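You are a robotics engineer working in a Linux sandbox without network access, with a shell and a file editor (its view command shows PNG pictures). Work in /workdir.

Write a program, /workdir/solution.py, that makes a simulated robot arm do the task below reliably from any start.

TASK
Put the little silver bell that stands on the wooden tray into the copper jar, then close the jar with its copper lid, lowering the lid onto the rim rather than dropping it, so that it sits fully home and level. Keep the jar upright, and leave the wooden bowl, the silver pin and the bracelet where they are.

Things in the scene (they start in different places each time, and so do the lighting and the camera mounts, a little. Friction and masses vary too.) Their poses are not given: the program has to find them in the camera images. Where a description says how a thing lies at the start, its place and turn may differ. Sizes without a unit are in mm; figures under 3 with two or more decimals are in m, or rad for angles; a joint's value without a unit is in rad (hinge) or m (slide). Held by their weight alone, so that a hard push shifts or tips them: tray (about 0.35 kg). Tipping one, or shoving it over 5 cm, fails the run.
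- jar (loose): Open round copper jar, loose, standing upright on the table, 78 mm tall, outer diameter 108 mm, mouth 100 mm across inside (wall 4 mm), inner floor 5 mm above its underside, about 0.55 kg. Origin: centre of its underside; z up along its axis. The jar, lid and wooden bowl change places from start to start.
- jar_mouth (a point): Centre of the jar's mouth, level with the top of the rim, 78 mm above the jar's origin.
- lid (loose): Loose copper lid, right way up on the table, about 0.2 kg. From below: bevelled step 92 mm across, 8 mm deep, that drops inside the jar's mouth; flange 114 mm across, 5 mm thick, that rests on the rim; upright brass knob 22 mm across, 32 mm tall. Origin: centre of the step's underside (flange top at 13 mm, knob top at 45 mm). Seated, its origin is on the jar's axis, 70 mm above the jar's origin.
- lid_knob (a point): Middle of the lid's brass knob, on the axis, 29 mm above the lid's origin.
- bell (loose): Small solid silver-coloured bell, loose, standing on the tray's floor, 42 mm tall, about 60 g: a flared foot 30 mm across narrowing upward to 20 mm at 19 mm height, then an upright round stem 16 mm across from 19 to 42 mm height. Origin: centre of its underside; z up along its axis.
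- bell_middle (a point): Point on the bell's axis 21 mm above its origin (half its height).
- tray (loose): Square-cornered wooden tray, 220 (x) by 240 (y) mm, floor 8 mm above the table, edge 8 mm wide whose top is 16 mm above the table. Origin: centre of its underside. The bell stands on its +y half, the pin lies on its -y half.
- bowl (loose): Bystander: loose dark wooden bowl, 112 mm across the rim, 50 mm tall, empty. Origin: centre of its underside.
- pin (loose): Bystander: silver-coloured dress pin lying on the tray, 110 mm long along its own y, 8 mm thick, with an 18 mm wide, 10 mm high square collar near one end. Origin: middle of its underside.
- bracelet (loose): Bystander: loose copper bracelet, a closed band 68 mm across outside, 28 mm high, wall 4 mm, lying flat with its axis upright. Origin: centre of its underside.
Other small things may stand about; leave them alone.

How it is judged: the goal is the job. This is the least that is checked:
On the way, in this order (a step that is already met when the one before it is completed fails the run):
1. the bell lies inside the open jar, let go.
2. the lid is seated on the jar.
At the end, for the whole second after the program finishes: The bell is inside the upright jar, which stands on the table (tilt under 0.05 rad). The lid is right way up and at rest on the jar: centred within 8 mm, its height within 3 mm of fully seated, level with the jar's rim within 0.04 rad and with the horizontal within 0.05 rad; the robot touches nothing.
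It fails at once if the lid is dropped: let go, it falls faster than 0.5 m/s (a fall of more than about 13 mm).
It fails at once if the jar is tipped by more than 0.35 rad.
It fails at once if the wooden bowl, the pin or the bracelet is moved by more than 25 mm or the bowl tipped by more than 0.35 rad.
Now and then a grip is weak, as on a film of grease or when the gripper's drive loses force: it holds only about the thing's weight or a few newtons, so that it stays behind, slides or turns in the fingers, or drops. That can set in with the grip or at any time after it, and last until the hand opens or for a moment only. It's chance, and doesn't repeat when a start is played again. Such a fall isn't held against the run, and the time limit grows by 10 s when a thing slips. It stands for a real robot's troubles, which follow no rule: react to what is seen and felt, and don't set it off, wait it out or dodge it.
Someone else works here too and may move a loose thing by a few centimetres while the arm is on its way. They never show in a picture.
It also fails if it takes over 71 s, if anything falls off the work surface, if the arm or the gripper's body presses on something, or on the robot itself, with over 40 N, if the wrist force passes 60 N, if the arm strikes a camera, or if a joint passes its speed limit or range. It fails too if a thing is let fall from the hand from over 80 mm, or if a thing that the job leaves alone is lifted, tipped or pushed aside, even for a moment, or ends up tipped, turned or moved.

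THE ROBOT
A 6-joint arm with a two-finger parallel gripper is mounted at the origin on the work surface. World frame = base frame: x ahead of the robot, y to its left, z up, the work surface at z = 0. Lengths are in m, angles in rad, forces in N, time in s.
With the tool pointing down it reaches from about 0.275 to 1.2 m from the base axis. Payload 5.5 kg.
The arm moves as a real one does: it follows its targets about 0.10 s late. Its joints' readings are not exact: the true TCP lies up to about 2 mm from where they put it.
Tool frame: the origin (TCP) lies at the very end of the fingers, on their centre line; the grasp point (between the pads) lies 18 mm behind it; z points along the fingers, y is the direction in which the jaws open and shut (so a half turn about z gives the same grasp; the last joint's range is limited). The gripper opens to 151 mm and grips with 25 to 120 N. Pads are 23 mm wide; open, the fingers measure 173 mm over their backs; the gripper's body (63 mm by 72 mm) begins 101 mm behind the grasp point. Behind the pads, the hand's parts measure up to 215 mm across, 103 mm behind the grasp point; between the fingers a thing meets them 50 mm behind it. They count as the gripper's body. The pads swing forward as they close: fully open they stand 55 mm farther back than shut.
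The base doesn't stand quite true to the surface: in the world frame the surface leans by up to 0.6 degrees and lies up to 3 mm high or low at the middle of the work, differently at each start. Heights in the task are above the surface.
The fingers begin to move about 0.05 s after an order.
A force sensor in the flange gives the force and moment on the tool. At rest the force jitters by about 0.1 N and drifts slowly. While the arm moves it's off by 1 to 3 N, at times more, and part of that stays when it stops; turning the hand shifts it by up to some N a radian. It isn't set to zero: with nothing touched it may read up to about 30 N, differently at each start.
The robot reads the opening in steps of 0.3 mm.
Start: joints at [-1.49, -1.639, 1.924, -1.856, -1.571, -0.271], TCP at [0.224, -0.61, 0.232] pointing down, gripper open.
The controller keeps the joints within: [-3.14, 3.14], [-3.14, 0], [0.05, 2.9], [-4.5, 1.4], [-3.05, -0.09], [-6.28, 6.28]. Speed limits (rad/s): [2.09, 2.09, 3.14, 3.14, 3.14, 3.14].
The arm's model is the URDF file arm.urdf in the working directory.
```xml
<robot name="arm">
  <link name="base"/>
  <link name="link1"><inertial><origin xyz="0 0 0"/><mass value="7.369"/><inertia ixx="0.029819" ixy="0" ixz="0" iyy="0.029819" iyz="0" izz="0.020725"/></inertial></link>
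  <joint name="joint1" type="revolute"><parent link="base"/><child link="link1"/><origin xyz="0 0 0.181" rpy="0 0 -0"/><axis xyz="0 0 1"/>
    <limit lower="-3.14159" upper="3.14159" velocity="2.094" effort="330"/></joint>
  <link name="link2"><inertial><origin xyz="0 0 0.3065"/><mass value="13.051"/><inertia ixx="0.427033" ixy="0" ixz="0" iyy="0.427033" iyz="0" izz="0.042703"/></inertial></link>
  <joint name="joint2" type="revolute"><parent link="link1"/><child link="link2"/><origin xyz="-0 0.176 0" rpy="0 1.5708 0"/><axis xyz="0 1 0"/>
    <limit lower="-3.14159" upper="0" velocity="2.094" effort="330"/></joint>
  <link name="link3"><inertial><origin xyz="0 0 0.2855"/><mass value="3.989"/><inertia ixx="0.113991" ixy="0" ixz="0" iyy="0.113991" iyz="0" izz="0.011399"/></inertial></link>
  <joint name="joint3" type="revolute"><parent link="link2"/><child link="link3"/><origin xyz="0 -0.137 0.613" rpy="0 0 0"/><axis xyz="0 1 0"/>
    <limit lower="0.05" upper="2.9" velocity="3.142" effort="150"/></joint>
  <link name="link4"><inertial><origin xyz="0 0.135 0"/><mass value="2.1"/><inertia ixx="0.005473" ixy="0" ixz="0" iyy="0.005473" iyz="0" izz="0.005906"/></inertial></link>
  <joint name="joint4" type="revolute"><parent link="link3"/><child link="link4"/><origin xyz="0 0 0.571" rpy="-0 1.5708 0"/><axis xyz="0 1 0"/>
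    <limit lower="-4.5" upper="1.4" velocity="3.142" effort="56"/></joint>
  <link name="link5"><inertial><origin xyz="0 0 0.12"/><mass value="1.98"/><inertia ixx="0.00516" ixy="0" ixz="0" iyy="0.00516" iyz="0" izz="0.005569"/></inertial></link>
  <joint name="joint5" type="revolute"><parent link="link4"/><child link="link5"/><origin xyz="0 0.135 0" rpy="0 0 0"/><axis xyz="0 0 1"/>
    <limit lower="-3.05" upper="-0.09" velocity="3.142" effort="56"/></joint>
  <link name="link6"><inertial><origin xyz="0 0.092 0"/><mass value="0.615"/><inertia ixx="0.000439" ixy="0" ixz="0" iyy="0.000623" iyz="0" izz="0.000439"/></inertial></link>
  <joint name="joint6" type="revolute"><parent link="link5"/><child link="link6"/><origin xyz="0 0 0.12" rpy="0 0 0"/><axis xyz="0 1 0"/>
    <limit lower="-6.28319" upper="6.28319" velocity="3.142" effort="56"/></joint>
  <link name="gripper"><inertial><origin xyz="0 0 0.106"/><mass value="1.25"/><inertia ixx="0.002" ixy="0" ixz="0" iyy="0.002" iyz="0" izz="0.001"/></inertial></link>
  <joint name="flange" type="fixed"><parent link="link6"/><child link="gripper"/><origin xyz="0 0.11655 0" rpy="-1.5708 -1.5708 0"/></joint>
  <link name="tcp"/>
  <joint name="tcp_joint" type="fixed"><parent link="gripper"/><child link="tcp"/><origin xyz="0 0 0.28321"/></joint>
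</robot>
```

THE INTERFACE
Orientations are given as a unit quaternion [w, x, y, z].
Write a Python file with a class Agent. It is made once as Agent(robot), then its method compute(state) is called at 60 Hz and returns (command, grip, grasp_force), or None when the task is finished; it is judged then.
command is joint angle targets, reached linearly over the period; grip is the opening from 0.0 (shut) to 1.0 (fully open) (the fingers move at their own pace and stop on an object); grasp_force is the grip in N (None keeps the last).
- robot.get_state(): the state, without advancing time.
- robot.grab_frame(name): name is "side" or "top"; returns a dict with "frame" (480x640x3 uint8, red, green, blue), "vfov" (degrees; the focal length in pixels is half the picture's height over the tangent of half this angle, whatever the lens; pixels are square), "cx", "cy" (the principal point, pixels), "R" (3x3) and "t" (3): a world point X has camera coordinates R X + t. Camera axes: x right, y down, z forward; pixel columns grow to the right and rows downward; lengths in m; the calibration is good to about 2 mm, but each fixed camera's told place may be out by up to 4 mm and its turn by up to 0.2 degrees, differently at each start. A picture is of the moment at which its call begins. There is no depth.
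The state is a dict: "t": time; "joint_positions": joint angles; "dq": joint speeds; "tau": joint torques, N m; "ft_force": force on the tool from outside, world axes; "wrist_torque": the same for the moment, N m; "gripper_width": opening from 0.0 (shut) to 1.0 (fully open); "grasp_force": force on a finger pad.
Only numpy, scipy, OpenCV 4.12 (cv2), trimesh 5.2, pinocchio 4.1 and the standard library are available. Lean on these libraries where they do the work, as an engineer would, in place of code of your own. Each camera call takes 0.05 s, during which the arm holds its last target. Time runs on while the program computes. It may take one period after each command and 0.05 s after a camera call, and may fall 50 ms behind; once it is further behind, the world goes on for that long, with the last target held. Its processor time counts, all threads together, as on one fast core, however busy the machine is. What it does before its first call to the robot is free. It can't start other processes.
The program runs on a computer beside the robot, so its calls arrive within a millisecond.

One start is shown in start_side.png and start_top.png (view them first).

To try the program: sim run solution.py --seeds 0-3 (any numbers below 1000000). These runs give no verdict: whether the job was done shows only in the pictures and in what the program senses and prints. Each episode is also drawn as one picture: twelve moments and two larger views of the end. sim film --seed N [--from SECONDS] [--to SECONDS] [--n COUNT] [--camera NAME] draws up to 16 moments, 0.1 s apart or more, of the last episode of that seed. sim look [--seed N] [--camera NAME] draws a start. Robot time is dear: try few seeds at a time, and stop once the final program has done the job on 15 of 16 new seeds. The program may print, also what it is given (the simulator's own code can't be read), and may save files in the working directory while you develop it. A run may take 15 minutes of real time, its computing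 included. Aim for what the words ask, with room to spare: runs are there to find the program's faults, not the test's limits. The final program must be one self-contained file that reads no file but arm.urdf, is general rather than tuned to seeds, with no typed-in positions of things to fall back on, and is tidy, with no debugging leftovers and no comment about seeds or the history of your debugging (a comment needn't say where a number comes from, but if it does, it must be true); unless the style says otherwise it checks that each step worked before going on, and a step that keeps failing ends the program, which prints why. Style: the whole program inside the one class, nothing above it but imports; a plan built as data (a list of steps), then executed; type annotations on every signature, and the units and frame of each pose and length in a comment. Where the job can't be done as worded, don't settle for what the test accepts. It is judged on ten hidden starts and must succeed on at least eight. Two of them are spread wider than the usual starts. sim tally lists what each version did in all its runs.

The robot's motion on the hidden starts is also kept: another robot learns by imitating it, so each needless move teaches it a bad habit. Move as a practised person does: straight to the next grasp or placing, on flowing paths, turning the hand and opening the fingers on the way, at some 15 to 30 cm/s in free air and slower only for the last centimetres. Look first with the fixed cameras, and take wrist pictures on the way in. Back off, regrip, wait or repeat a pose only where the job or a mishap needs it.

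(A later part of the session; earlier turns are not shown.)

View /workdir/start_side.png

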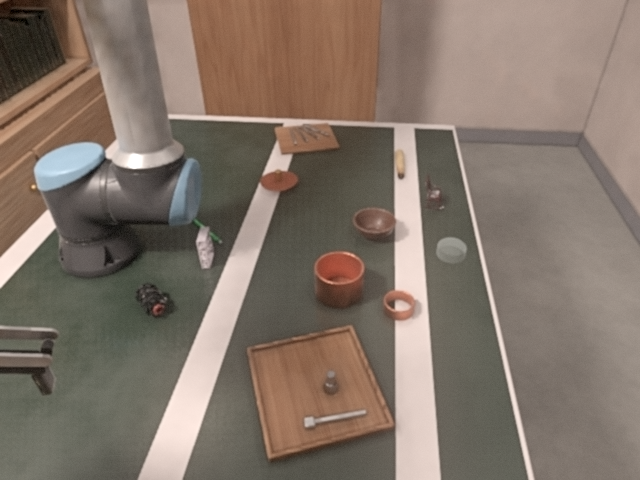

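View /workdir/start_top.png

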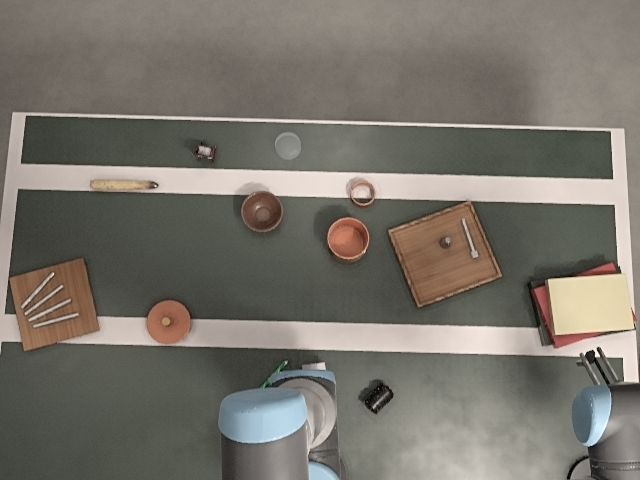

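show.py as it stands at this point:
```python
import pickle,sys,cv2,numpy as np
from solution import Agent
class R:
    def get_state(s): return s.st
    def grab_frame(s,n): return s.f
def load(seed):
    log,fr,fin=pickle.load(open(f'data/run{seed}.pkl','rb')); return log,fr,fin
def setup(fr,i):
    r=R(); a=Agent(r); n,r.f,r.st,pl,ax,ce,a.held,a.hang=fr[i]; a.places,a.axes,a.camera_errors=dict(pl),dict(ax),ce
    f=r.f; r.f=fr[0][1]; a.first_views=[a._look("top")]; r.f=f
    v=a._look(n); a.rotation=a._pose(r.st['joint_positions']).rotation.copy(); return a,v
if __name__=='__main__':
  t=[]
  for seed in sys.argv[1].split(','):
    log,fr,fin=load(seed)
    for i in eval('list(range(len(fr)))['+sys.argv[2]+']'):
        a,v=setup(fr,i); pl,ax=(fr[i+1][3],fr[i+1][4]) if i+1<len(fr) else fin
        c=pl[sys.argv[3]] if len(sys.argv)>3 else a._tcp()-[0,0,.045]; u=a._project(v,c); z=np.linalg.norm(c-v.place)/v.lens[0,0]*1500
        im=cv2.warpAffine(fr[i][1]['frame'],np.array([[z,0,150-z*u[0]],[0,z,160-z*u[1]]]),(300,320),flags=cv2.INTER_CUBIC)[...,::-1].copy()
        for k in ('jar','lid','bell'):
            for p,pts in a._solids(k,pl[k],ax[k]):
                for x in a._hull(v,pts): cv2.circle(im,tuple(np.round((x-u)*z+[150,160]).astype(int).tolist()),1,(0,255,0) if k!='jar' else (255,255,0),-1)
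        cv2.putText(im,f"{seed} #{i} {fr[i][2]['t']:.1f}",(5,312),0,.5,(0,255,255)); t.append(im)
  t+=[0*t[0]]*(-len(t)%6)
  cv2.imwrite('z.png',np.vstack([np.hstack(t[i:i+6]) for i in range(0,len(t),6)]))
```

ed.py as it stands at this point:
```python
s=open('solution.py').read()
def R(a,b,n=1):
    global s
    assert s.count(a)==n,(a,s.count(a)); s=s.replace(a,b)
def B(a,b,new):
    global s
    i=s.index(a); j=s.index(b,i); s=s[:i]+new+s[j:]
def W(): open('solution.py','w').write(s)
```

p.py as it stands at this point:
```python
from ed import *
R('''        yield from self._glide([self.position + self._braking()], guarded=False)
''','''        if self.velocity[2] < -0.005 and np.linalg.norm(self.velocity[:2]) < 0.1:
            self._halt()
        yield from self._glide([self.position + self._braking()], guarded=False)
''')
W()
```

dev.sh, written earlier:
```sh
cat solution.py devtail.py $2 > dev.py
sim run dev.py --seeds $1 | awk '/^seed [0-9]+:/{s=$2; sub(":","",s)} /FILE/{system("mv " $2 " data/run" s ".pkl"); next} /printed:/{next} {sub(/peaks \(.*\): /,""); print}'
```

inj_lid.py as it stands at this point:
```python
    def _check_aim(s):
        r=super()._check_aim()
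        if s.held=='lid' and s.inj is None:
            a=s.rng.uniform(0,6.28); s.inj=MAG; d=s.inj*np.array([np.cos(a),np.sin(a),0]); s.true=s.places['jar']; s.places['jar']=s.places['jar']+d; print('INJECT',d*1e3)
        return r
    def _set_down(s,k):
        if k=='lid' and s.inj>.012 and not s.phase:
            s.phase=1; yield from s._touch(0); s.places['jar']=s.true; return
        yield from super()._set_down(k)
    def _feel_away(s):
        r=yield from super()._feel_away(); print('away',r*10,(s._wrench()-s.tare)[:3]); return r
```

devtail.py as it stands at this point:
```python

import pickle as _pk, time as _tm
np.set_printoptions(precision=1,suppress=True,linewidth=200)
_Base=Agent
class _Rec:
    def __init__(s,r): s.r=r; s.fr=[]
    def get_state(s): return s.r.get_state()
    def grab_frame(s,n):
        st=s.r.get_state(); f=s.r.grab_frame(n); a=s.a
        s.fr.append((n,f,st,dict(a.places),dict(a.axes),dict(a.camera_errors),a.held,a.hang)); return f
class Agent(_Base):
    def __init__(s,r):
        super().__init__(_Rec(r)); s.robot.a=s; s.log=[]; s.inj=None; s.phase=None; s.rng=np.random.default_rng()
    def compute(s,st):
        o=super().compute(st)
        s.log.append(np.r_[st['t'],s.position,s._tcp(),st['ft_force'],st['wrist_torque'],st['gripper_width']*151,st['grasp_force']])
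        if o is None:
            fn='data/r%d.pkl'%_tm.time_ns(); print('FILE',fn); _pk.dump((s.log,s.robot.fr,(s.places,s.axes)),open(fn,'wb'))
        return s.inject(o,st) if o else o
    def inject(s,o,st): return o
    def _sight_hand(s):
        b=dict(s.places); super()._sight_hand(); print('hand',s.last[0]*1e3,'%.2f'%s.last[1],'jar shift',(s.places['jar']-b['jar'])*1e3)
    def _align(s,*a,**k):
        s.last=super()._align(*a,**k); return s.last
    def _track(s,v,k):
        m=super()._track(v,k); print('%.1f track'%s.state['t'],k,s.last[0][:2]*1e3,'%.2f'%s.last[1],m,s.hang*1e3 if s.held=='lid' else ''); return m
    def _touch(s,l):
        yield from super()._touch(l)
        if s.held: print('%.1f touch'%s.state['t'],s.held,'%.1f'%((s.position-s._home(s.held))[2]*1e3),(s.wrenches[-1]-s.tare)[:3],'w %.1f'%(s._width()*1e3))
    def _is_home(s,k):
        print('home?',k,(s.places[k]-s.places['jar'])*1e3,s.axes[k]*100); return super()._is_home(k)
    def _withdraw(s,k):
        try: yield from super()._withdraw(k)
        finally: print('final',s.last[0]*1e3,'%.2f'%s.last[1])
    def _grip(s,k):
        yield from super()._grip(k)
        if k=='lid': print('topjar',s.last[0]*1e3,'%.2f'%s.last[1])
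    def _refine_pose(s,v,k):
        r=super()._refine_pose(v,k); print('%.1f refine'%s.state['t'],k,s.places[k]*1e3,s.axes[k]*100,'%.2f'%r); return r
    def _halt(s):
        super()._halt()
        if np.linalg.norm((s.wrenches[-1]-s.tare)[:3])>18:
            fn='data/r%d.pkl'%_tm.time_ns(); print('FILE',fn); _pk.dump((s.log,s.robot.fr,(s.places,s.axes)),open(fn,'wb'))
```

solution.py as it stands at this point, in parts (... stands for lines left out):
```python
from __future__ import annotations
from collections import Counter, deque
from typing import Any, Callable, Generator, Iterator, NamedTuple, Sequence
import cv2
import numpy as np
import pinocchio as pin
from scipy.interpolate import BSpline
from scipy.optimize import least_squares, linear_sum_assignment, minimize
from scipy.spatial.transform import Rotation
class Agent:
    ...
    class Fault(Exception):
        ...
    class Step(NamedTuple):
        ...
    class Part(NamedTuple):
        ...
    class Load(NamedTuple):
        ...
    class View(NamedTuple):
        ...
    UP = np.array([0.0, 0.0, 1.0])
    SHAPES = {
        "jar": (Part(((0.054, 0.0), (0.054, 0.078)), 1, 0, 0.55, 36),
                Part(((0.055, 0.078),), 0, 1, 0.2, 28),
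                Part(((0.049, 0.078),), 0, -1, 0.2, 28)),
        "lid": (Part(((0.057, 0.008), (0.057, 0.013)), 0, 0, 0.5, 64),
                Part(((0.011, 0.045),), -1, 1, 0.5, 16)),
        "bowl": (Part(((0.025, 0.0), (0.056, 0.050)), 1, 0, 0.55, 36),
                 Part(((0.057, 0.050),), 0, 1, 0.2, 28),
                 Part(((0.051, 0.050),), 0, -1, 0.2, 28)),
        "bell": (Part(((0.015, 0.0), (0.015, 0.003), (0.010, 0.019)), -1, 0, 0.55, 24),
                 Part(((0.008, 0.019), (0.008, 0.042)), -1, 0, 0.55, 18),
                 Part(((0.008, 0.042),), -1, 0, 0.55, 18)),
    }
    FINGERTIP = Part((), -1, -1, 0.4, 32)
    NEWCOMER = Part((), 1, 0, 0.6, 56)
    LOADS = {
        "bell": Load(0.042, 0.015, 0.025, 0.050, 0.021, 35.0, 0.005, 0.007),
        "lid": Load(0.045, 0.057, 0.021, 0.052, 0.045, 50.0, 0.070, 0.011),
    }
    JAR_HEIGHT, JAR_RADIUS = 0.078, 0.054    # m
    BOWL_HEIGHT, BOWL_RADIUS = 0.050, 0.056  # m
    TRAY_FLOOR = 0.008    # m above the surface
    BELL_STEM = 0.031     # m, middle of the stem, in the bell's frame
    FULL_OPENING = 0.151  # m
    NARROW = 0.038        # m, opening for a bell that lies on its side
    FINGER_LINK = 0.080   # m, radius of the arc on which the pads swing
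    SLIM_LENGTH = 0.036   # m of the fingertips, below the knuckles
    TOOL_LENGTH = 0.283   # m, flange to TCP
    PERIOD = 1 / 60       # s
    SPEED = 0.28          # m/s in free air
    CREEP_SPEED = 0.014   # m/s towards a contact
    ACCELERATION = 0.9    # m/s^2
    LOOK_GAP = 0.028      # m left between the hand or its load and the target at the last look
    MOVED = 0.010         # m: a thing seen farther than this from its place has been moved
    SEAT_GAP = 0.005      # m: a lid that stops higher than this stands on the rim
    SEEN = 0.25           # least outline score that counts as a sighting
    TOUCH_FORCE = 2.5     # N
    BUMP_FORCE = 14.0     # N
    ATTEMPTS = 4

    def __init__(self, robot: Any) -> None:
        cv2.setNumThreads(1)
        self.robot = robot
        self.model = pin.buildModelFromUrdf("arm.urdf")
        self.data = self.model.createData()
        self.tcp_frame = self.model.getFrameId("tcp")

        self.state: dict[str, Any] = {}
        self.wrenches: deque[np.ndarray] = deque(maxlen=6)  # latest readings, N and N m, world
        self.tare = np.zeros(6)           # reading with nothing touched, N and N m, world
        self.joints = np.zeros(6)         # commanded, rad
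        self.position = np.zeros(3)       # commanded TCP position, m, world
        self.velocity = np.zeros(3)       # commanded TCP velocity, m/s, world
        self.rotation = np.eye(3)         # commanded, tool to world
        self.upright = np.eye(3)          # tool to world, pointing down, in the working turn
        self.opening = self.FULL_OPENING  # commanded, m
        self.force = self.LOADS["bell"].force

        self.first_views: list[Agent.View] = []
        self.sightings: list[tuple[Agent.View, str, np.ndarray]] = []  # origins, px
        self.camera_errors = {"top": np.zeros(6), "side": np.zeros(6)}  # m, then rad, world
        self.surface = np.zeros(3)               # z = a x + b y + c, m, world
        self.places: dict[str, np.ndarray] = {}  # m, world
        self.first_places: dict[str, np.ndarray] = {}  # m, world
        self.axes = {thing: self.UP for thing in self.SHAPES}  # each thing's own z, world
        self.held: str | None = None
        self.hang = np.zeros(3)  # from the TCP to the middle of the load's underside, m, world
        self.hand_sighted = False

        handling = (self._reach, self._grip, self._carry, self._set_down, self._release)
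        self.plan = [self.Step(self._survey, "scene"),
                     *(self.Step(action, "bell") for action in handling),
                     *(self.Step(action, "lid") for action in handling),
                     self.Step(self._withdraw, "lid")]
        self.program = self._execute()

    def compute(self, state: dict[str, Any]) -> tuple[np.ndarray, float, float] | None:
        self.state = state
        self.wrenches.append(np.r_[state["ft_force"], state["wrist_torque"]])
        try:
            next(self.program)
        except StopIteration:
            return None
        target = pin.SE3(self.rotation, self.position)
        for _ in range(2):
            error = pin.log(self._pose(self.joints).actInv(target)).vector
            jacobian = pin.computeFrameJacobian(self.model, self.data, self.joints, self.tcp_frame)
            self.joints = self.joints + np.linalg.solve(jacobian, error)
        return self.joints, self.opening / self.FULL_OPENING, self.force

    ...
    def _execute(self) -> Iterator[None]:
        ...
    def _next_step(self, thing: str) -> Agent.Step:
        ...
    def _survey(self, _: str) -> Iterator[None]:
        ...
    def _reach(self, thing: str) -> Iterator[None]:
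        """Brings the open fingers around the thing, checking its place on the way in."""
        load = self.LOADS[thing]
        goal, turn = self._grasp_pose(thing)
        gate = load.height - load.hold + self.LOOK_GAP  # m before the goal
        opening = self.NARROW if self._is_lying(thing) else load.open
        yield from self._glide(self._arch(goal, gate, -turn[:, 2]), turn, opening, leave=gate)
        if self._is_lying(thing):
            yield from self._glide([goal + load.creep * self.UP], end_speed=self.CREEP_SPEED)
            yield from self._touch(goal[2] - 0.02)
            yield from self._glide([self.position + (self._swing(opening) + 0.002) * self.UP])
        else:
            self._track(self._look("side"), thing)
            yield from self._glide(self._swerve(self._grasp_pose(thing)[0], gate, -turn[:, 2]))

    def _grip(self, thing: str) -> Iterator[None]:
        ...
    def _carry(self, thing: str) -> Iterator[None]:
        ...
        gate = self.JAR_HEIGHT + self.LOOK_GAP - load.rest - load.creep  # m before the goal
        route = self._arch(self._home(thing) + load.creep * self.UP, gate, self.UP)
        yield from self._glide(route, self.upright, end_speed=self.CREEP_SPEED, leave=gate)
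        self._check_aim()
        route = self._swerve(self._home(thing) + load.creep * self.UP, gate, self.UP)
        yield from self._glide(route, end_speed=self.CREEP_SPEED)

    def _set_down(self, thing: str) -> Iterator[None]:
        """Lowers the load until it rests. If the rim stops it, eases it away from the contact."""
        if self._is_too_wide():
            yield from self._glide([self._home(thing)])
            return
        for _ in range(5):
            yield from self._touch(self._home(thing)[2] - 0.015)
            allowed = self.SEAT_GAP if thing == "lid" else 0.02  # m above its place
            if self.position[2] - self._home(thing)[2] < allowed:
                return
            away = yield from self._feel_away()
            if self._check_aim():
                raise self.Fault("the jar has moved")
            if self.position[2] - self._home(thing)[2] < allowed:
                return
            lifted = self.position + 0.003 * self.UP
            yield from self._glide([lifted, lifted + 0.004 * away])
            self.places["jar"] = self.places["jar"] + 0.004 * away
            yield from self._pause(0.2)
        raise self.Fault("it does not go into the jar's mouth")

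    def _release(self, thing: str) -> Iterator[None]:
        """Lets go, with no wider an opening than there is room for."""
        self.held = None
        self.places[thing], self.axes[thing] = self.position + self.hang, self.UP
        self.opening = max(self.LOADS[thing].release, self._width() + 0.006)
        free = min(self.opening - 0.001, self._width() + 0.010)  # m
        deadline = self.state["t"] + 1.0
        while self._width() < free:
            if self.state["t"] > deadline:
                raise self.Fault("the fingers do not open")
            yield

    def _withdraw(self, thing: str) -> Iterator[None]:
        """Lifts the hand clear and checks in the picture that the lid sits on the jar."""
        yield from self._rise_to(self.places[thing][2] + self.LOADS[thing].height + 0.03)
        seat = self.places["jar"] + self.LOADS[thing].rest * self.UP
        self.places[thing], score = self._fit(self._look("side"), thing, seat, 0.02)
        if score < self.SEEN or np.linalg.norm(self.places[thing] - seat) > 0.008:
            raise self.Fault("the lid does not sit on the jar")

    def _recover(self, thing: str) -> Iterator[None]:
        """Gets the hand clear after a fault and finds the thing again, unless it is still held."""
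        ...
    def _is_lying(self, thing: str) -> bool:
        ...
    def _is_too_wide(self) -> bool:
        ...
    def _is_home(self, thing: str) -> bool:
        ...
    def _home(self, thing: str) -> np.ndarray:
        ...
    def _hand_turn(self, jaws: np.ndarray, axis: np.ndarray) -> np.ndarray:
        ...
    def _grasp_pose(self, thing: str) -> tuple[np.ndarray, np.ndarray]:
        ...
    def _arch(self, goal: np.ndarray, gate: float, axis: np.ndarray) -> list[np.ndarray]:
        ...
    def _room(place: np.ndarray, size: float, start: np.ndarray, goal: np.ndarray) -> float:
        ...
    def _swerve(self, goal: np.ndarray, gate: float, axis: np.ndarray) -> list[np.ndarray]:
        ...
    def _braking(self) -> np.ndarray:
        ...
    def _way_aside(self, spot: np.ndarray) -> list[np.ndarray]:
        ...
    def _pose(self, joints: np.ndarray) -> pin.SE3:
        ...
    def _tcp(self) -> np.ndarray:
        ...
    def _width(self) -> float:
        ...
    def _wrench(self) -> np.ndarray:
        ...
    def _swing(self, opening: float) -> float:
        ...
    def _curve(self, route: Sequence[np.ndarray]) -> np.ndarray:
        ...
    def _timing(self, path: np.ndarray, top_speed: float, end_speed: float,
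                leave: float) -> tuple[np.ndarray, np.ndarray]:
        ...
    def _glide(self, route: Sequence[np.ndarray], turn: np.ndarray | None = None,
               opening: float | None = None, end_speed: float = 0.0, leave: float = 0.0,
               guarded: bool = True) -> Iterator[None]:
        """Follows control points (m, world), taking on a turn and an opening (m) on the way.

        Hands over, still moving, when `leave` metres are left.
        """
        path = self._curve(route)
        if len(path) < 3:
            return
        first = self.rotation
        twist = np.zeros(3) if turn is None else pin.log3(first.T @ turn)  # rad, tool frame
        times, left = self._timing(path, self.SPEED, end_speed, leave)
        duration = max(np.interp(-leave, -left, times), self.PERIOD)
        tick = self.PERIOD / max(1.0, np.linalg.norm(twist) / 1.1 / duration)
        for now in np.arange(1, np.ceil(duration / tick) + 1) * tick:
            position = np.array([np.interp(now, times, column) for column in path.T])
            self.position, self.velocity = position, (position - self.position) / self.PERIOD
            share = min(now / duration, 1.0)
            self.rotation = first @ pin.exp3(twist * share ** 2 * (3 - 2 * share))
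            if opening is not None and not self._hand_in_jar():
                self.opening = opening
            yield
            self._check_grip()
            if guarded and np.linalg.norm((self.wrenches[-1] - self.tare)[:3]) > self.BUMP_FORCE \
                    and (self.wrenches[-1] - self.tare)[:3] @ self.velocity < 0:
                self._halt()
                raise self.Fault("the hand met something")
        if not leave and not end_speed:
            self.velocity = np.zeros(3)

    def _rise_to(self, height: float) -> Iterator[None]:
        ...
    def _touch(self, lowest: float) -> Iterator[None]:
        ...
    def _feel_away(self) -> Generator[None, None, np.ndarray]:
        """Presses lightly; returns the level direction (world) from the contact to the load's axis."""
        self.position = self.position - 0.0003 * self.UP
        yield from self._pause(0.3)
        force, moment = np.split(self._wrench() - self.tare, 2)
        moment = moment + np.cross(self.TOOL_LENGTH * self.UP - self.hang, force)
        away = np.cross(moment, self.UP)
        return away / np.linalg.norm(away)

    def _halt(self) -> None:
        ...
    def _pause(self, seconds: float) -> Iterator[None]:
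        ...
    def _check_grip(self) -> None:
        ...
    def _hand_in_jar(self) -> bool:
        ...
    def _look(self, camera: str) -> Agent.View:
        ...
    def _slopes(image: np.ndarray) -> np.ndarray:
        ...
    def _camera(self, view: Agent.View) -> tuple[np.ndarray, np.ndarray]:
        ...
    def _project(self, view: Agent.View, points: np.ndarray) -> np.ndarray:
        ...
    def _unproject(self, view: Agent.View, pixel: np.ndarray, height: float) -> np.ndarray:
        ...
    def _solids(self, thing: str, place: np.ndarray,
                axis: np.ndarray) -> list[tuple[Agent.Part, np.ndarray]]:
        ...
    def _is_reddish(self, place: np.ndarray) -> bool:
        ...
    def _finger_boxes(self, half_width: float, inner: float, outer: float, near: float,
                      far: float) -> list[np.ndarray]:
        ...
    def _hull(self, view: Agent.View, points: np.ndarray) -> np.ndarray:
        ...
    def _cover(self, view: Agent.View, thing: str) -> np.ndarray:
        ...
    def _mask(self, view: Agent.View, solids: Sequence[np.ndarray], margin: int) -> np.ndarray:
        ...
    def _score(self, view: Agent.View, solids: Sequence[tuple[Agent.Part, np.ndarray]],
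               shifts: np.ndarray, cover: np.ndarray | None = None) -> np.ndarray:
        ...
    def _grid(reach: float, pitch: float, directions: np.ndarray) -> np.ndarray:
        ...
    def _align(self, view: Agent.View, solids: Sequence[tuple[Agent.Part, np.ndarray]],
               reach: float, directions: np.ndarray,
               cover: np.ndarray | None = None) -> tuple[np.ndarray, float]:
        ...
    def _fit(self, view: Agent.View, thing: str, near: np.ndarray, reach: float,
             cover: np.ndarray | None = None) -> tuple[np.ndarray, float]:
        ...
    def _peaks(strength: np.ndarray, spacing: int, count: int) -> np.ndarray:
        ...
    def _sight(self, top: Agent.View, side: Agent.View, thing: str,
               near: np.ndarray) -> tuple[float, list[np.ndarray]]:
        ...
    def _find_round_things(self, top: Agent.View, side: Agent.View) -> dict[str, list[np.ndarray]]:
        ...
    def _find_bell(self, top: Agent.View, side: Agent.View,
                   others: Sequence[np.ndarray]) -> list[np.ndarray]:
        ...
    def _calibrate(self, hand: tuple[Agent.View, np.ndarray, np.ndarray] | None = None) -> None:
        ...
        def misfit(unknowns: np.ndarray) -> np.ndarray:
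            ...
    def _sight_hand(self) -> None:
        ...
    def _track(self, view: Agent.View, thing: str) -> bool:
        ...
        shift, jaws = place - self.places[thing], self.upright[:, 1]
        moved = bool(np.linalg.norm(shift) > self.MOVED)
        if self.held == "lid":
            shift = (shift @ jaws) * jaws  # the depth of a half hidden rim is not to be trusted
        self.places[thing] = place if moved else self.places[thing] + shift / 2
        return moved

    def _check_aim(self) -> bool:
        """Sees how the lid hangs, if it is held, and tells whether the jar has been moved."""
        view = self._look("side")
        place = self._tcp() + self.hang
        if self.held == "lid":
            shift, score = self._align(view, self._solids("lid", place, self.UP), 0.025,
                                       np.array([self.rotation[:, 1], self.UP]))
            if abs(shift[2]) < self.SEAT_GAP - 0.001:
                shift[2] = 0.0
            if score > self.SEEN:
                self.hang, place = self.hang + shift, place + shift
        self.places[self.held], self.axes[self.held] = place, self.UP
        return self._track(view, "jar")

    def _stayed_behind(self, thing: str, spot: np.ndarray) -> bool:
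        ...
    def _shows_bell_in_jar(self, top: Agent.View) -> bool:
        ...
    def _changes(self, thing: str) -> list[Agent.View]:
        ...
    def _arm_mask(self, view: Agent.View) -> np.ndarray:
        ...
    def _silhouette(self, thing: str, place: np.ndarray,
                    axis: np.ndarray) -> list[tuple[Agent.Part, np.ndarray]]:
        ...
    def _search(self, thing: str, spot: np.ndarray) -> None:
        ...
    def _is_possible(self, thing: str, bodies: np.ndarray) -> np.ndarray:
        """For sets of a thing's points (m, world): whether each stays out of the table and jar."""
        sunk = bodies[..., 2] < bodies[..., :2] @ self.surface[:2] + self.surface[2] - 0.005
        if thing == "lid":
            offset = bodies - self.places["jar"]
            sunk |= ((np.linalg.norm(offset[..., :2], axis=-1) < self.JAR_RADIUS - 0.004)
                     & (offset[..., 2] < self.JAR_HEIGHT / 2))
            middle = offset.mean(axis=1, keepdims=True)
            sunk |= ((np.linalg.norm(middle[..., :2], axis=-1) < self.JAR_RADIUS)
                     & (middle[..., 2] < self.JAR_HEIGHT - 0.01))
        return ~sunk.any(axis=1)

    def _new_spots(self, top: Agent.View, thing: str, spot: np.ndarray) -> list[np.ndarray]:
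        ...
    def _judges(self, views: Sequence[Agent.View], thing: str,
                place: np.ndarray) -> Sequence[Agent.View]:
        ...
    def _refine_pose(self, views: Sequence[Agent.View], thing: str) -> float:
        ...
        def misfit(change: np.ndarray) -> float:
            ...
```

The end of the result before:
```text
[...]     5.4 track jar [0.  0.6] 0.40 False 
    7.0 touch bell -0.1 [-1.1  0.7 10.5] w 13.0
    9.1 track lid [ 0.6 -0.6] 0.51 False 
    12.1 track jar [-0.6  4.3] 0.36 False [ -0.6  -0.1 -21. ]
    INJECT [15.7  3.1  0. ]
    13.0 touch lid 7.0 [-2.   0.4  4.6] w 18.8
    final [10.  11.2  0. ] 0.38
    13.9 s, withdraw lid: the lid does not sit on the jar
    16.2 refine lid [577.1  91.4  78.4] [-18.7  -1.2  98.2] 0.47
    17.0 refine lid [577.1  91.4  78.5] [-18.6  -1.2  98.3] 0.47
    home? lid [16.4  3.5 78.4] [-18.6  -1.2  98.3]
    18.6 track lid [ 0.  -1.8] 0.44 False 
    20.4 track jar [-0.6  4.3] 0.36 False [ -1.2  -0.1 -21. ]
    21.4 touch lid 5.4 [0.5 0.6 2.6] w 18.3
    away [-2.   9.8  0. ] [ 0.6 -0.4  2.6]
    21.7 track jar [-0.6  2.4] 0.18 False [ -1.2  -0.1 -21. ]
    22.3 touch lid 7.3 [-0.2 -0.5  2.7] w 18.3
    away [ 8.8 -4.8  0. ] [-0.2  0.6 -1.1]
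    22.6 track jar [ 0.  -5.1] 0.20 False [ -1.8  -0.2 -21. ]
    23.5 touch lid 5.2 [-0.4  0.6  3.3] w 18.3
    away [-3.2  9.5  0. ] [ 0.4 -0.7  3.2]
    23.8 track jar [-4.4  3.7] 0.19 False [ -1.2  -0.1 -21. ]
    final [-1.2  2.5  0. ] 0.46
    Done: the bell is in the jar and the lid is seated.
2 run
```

```bash
cd /workdir; for i in 14 15 16; do cp data/run$i.pkl data/runc$i.pkl; done; cp data/run5.pkl data/runl5.pkl; cp data/run6.pkl data/runl6.pkl; python3 show.py 17,18,19,10,11,4 -1: ; cp z.png z2.png; cat > p.py <<'E'
from ed import *
B('    def _set_down','    def _release','''    def _set_down(self, thing: str) -> Iterator[None]:
        """Lowers the bell until it rests on the jar's floor, or as far as the hand fits."""
        if self._is_too_wide():
            yield from self._glide([self._home(thing)])
        else:
            yield from self._land(self.TOUCH_FORCE)

    def _seat(self, thing: str) -> Iterator[None]:
        """Lowers the lid until it rests. If it stops high, eases it into the mouth by feel.

        It is home if it stops at the height of the seat, if it drops off the rim, or if its step
        meets the wall from inside.
        """
        slid = self.hang[2] != -self.LOADS[thing].hold
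        seated_below = -np.inf if slid else self._home(thing)[2] + self.SEAT_GAP  # m, TCP, world
        yield from self._land(self.TOUCH_FORCE)
        if self.position[2] < seated_below:
            return
        for _ in range(4):
            yield from self._land(self.PRESS_FORCE, zero=False)
            if self.position[2] < seated_below:
                return
            if slid:
                seated_below = self.position[2] - self.SEAT_GAP
            away = yield from self._feel_away()
            yield from self._rise_to(self.position[2] + 0.003)
            yield from self._pause(0.25)
            self.tare = self._wrench()
            walled = yield from self._probe(away, 0.004, self.WALL_FORCE)
            if walled:
                yield from self._glide([self.position - 0.002 * away])
            self.places["jar"] = np.r_[(self.position + self.hang)[:2], self.places["jar"][2]]
            if walled:
                yield from self._land(self.PRESS_FORCE, zero=False)
                return
        raise self.Fault("the lid does not go into the jar's mouth")

''')
B('        handling = (','        self.program','''        self.plan = [
            self.Step(self._survey, "scene"),
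            self.Step(self._reach, "bell"),
            self.Step(self._grip, "bell"),
            self.Step(self._carry, "bell"),
            self.Step(self._set_down, "bell"),
            self.Step(self._release, "bell"),
            self.Step(self._reach, "lid"),
            self.Step(self._grip, "lid"),
            self.Step(self._carry, "lid"),
            self.Step(self._seat, "lid"),
            self.Step(self._release, "lid"),
            self.Step(self._withdraw, "lid"),
        ]
''')
B('    def _touch(','        force, moment =','''    def _probe(self, direction: np.ndarray, distance: float,
               force: float) -> Generator[None, None, bool]:
        """Creeps up to `distance` (m) along a direction (world); tells if `force` (N) stopped it."""
        for _ in range(round(distance / self.CREEP_SPEED / self.PERIOD)):
            if (self.tare - self.wrenches[-1])[:3] @ direction > force:
                self._halt()
                return True
            self.velocity = self.CREEP_SPEED * direction
            self.position = self.position + self.velocity * self.PERIOD
            yield
            self._check_grip()
        self.velocity = np.zeros(3)
        return False

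    def _land(self, force: float, zero: bool = True) -> Iterator[None]:
        """Creeps down until `force` (N) pushes back; `zero` if nothing is touched as yet."""
        if zero:
            self.tare = self._wrench()
        if not (yield from self._probe(-self.UP, 0.025, force)):
            raise self.Fault("nothing is felt underneath")

    def _feel_away(self) -> Generator[None, None, np.ndarray]:
        """Presses lightly; returns the level direction (world) from the contact to the lid's axis."""
        self.position = self.position - 0.0003 * self.UP
        yield from self._pause(0.3)
''')
R("self._touch(goal[2] - 0.02)","self._land(self.TOUCH_FORCE)")
R("SEAT_GAP = 0.005 ","SEAT_GAP = 0.004 ")
R("abs(shift[2]) < self.SEAT_GAP - 0.001","shift[2] > -self.SEAT_GAP")
R("    BUMP_FORCE","    PRESS_FORCE = 8.0     # N, levels a lid that hangs askew in the fingers\n    WALL_FORCE = 1.6      # N\n    BUMP_FORCE")
R('''    def _check_aim(self) -> bool:
        """Sees how the lid hangs, if it is held, and tells whether the jar has been moved."""''','''    def _check_aim(self) -> None:
        """Sees where the jar stands now and, if the lid is held, how that hangs."""''')
R('        return self._track(view, "jar")','        self._track(view, "jar")')
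R('''        sunk = bodies[..., 2] < bodies[..., :2] @ self.surface[:2] + self.surface[2] - 0.005
''','''        floor = bodies[..., :2] @ self.surface[:2] + self.surface[2]  # m, world
        if thing == "bell" and self._is_reddish(bodies.mean(axis=(0, 1))):
            floor += self.TRAY_FLOOR
        sunk = bodies[..., 2] < floor - 0.005
''')
W()
E
python3 p.py; python3 - <<'E'
s=open('devtail.py').read()
s=s.replace("def _touch(s,l):\n        yield from super()._touch(l)","def _land(s,*a,**k):\n        yield from super()._land(*a,**k)")
open('devtail.py','w').write(s)
s=open('inj_lid.py').read().replace('_set_down','_seat').replace('s._touch(0)','s._land(2.5)')
open('inj_lid.py','w').write(s)
E
OMP_NUM_THREADS=1 python3 rs.py bell b12 b13 b15 c14 c15 c16
```

View /workdir/z.png

View /workdir/z2.png

```text
b12 4 [597.25  10.37  16.08] [ 0.64  0.71 -0.3 ] 0.49 flipped 0.38  0.27s
b13 4 [ 532.29 -305.9    27.92] [-0.72 -0.65 -0.22] 0.41 flipped 0.37  0.27s
b13 9 [ 534.24 -307.31   23.71] [-0.79 -0.6  -0.11] 0.43 flipped 0.38  0.26s
b15 4 [ 472.73 -126.34    9.51] [ 0.46  0.87 -0.17] 0.42 flipped 0.35  0.26s
b15 9 [ 470.23 -126.86    5.49] [0.54 0.84 0.02] 0.45 flipped 0.36  0.26s
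b15 14 [ 474.35 -125.74   10.71] [ 0.41  0.88 -0.23] 0.43 flipped 0.35  0.27s
c14 5 [ 640.9  -112.05   14.82] [ 0.98  0.   -0.21] 0.58 flipped 0.43  0.25s
c15 5 [ 471.35 -366.72   20.54] [ 0.58 -0.75 -0.32] 0.42 flipped 0.40  0.25s
c16 5 [ 609.92 -182.09    7.17] [-0.03  0.03  1.  ] 0.37 flipped 0.37  0.25s
```

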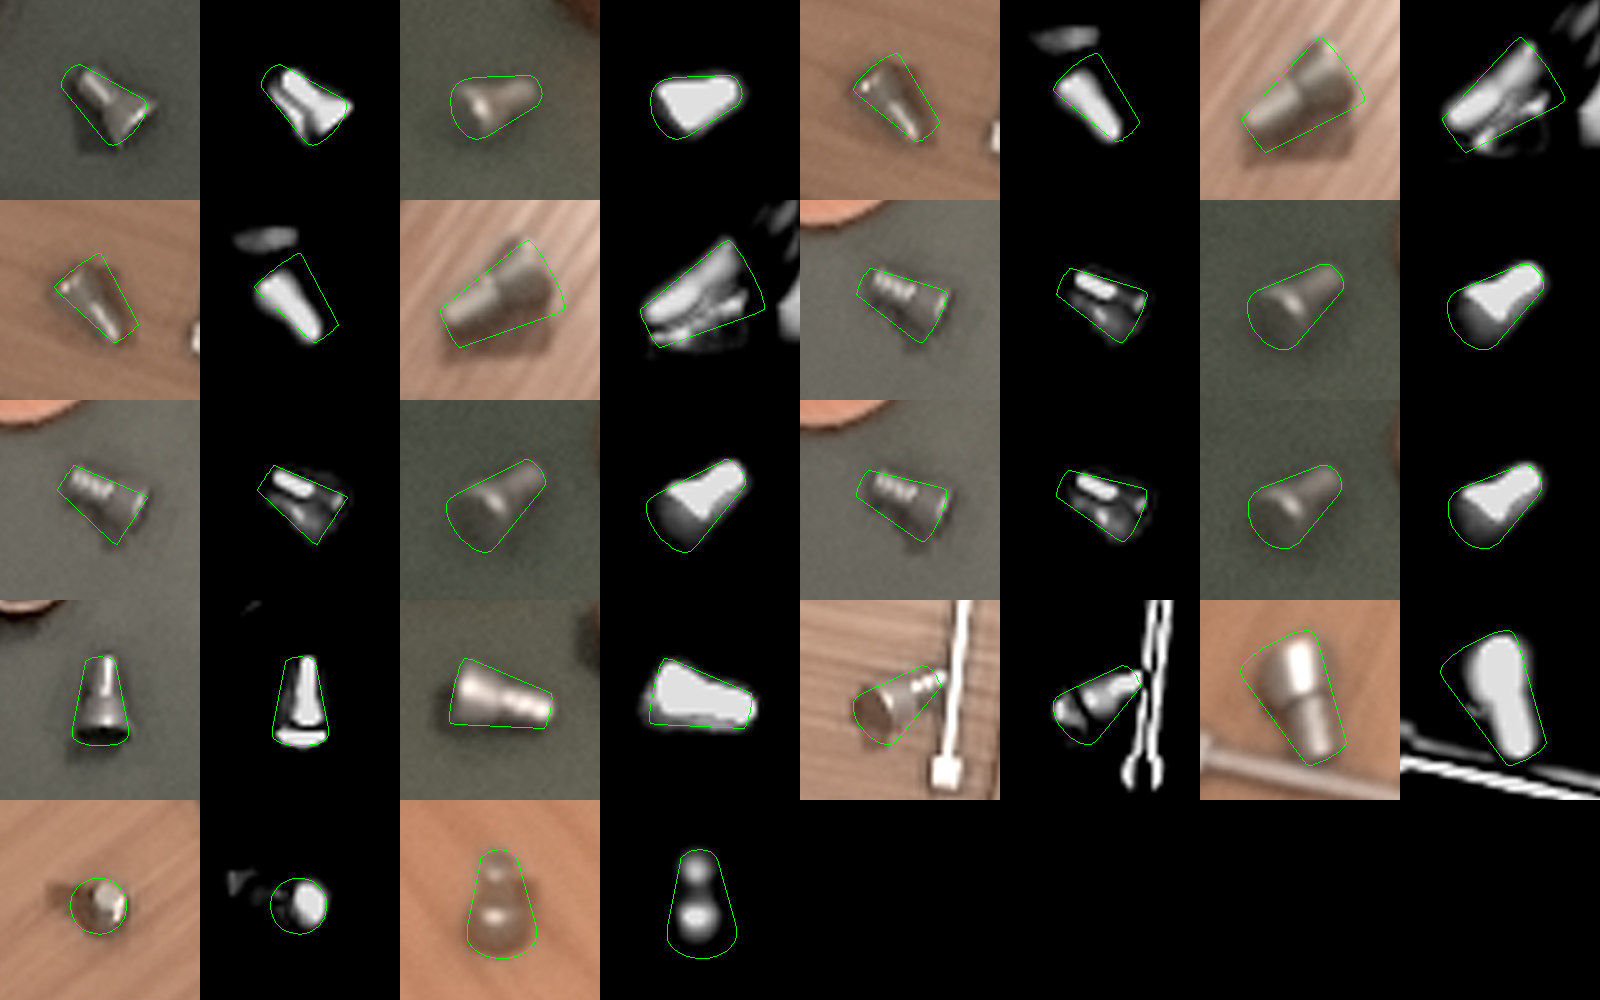

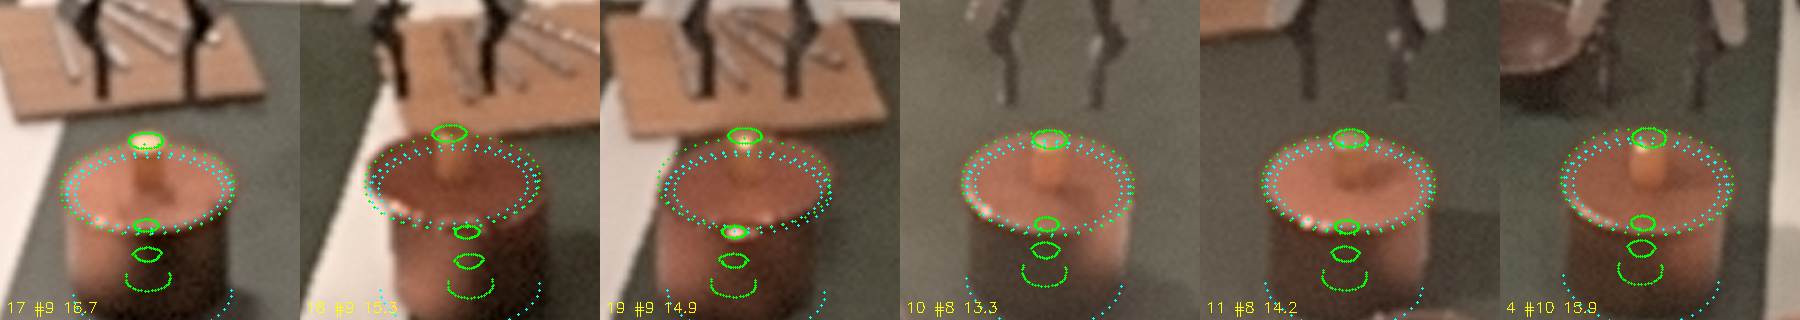

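```bash
cd /workdir; sed -i 's/< floor - 0.005/< floor - 0.008/' solution.py; cat > t.py <<'E'
from show import *
np.set_printoptions(precision=2,suppress=True)
for seed in [0,1,2,3,4,5,6,7,8,9,10,11,12,13,14,15,16,17,18,19]:
    log,fr,fin=load(seed); a,v=setup(fr,len(fr)-1); seat=a.places['jar']+[0,0,.07]; o=[]
    for t in (-.14,0,.14):
        ax=a.UP+t*a.rotation[:,1]; a.axes['lid']=ax/np.linalg.norm(ax); o.append(a._fit(v,'lid',seat,.02)[1])
    print(seed,np.array(o),round(o[1]-max(o[0],o[2]),2))
E
python3 t.py; F='track|hand \[|topjar|drawn|touch bell'
sed 's/MAG/.008/' inj_lid.py > i.py; bash dev.sh 18-21 i.py| grep -Ev "$F";  sed 's/MAG/.016/' inj_lid.py > i.py; bash dev.sh 5-6 i.py| grep -Ev "$F"
```

```text
0 [0.55 0.62 0.57] 0.05
1 [0.4  0.43 0.4 ] 0.03
2 [0.53 0.59 0.52] 0.06
3 [0.47 0.5  0.43] 0.04
4 [0.38 0.45 0.4 ] 0.05
5 [0.49 0.53 0.53] -0.0
6 [0.39 0.46 0.42] 0.05
7 [0.41 0.43 0.36] 0.02
8 [0.36 0.41 0.35] 0.05
9 [0.54 0.6  0.53] 0.06
10 [0.43 0.5  0.44] 0.05
11 [0.47 0.54 0.5 ] 0.04
12 [0.46 0.5  0.43] 0.04
13 [0.6  0.65 0.58] 0.06
14 [0.43 0.48 0.42] 0.05
15 [0.38 0.42 0.39] 0.03
16 [0.41 0.46 0.41] 0.05
17 [0.48 0.54 0.5 ] 0.04
18 [0.36 0.34 0.33] -0.02
19 [0.34 0.42 0.44] -0.02
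seed 18: ran (21.03 s, 0.08 s of it while the program computed)
  {'wrist_N': 13.4, 'joint_speed': 0.28}; upsets: ['jar was moved 35 mm at 8.6 s']
    4.2 s, carry bell: the bell slipped out of the fingers
    home? bell [ 170.6 -542.3    6.3] [  0.   0. 100.]
    INJECT [7.2 3.5 0. ]
    16.9 touch lid 7.2 [-1.1 -0.   2.7] w 18.6
    17.1 touch lid 6.7 [-2.2 -0.4  8.2] w 18.6
    away [-8.9  4.6  0. ] [-2.7 -0.6  8.8]
    18.8 touch lid -0.6 [-4.9 -3.1 14.3] w 18.6
    final [-2.5 -5.6  0. ] 0.36
    Done: the bell is in the jar and the lid is seated.
seed 19: ran (18.09 s, 0.09 s of it while the program computed)
  {'wrist_N': 13.52, 'joint_speed': 0.28}
    INJECT [-2.3 -7.7  0. ]
    14.0 touch lid 8.2 [-0.2  0.7  2.6] w 18.6
    14.1 touch lid 7.7 [-1.2  1.   8.1] w 18.6
    away [ 6.7  7.4 -0. ] [-1.1  0.1  7.3]
    15.9 touch lid 0.2 [-4.6 -0.3 14.8] w 18.6
    final [0.6 1.2 0. ] 0.49
    Done: the bell is in the jar and the lid is seated.
seed 20: ran (37.17 s, 2.27 s of it while the program computed)
  {'wrist_N': 13.84, 'joint_speed': 0.36}; upsets: ['jar was moved 26 mm at 5.6 s']
    INJECT [1.2 7.9 0. ]
    15.3 touch lid 6.6 [ 0.3 -0.8  3.1] w 18.6
    15.4 touch lid 6.1 [-0.6 -1.3  8.1] w 18.6
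    away [ 1.9 -9.8  0. ] [-0.8 -0.2  6.7]
    17.2 touch lid -1.0 [-4.5 -3.4 14.2] w 18.6
    final [ 1.2 -8.7  0. ] 0.41
    18.0 s, withdraw lid: the lid does not sit on the jar
    20.8 s, recover lid: the lid is not in sight
    23.3 refine lid [413.3 357.8  83.7] [ -7.5 -17.3  98.2] 0.26
    24.0 refine lid [413.5 357.7  83.9] [ -6.3 -17.3  98.3] 0.26
    home? lid [  9.1 -50.2  85.8] [ -6.3 -17.3  98.3]
    27.6 s, grip lid: the grip does not tighten
    30.7 s, recover lid: the lid is not in sight
    33.2 s, recover lid: the lid is not in sight
    35.5 s, recover lid: the lid is not in sight
    Giving up: 'recover lid' failed 4 times.
seed 21: ran (14.75 s, 0.08 s of it while the program computed)
  {'wrist_N': 13.88, 'joint_speed': 0.33}
    INJECT [ 4.  -6.9  0. ]
    11.9 touch lid 10.3 [-0.9  1.2  2.7] w 18.6
    12.6 touch lid 3.1 [-5.2  2.7 15.5] w 18.6
    final [-1.2  5.6  0. ] 0.47
    Done: the bell is in the jar and the lid is seated.
4 run
seed 5: ran (24.06 s, 0.78 s of it while the program computed)
  {'wrist_N': 13.06, 'joint_speed': 0.37}
    INJECT [15.7 -2.9  0. ]
    13.3 touch lid 9.4 [-1.3  0.2  5.3] w 18.6
    final [15.   6.2  0. ] 0.48
    14.2 s, withdraw lid: the lid does not sit on the jar
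    16.4 refine lid [443.5  -9.7  76.3] [-20.4  -3.2  97.8] 0.50
    17.1 refine lid [445.1  -7.4  75.4] [-22.6  -5.5  97.3] 0.51
    17.4 refine lid [445.2  -7.4  75.4] [-22.7  -5.5  97.2] 0.51
    home? lid [20.5 -0.7 76.3] [-22.7  -5.5  97.2]
    21.6 touch lid 5.2 [-0.4 -0.1  2.6] w 18.6
    21.9 touch lid 3.9 [-0.3 -0.7  8.1] w 18.6
    final [0.  1.2 0. ] 0.53
    Done: the bell is in the jar and the lid is seated.
seed 6: ran (24.98 s, 0.68 s of it while the program computed)
  {'wrist_N': 13.15, 'joint_speed': 0.36}
    INJECT [ -9.7 -12.7   0. ]
    13.0 touch lid 7.4 [-0.3  0.3  3. ] w 18.8
    final [-8.7  2.5  0. ] 0.36
    13.9 s, withdraw lid: the lid does not sit on the jar
    16.2 refine lid [549.8  73.7  79.2] [11.2 16.1 98.1] 0.44
    16.9 refine lid [549.7  73.5  79.4] [10.9 16.1 98.1] 0.45
    home? lid [-11.  -14.3  79.4] [10.9 16.1 98.1]
    21.3 touch lid 5.4 [-0.1  0.7  3.2] w 18.3
    21.5 touch lid 4.0 [-0.6  1.5  8.7] w 18.3
    away [ 1.9  9.8 -0. ] [-0.8 -0.2  7.3]
    22.8 touch lid 4.0 [-0.6  1.6  8.9] w 18.3
    final [0.6 3.7 0. ] 0.45
    Done: the bell is in the jar and the lid is seated.
2 run
```

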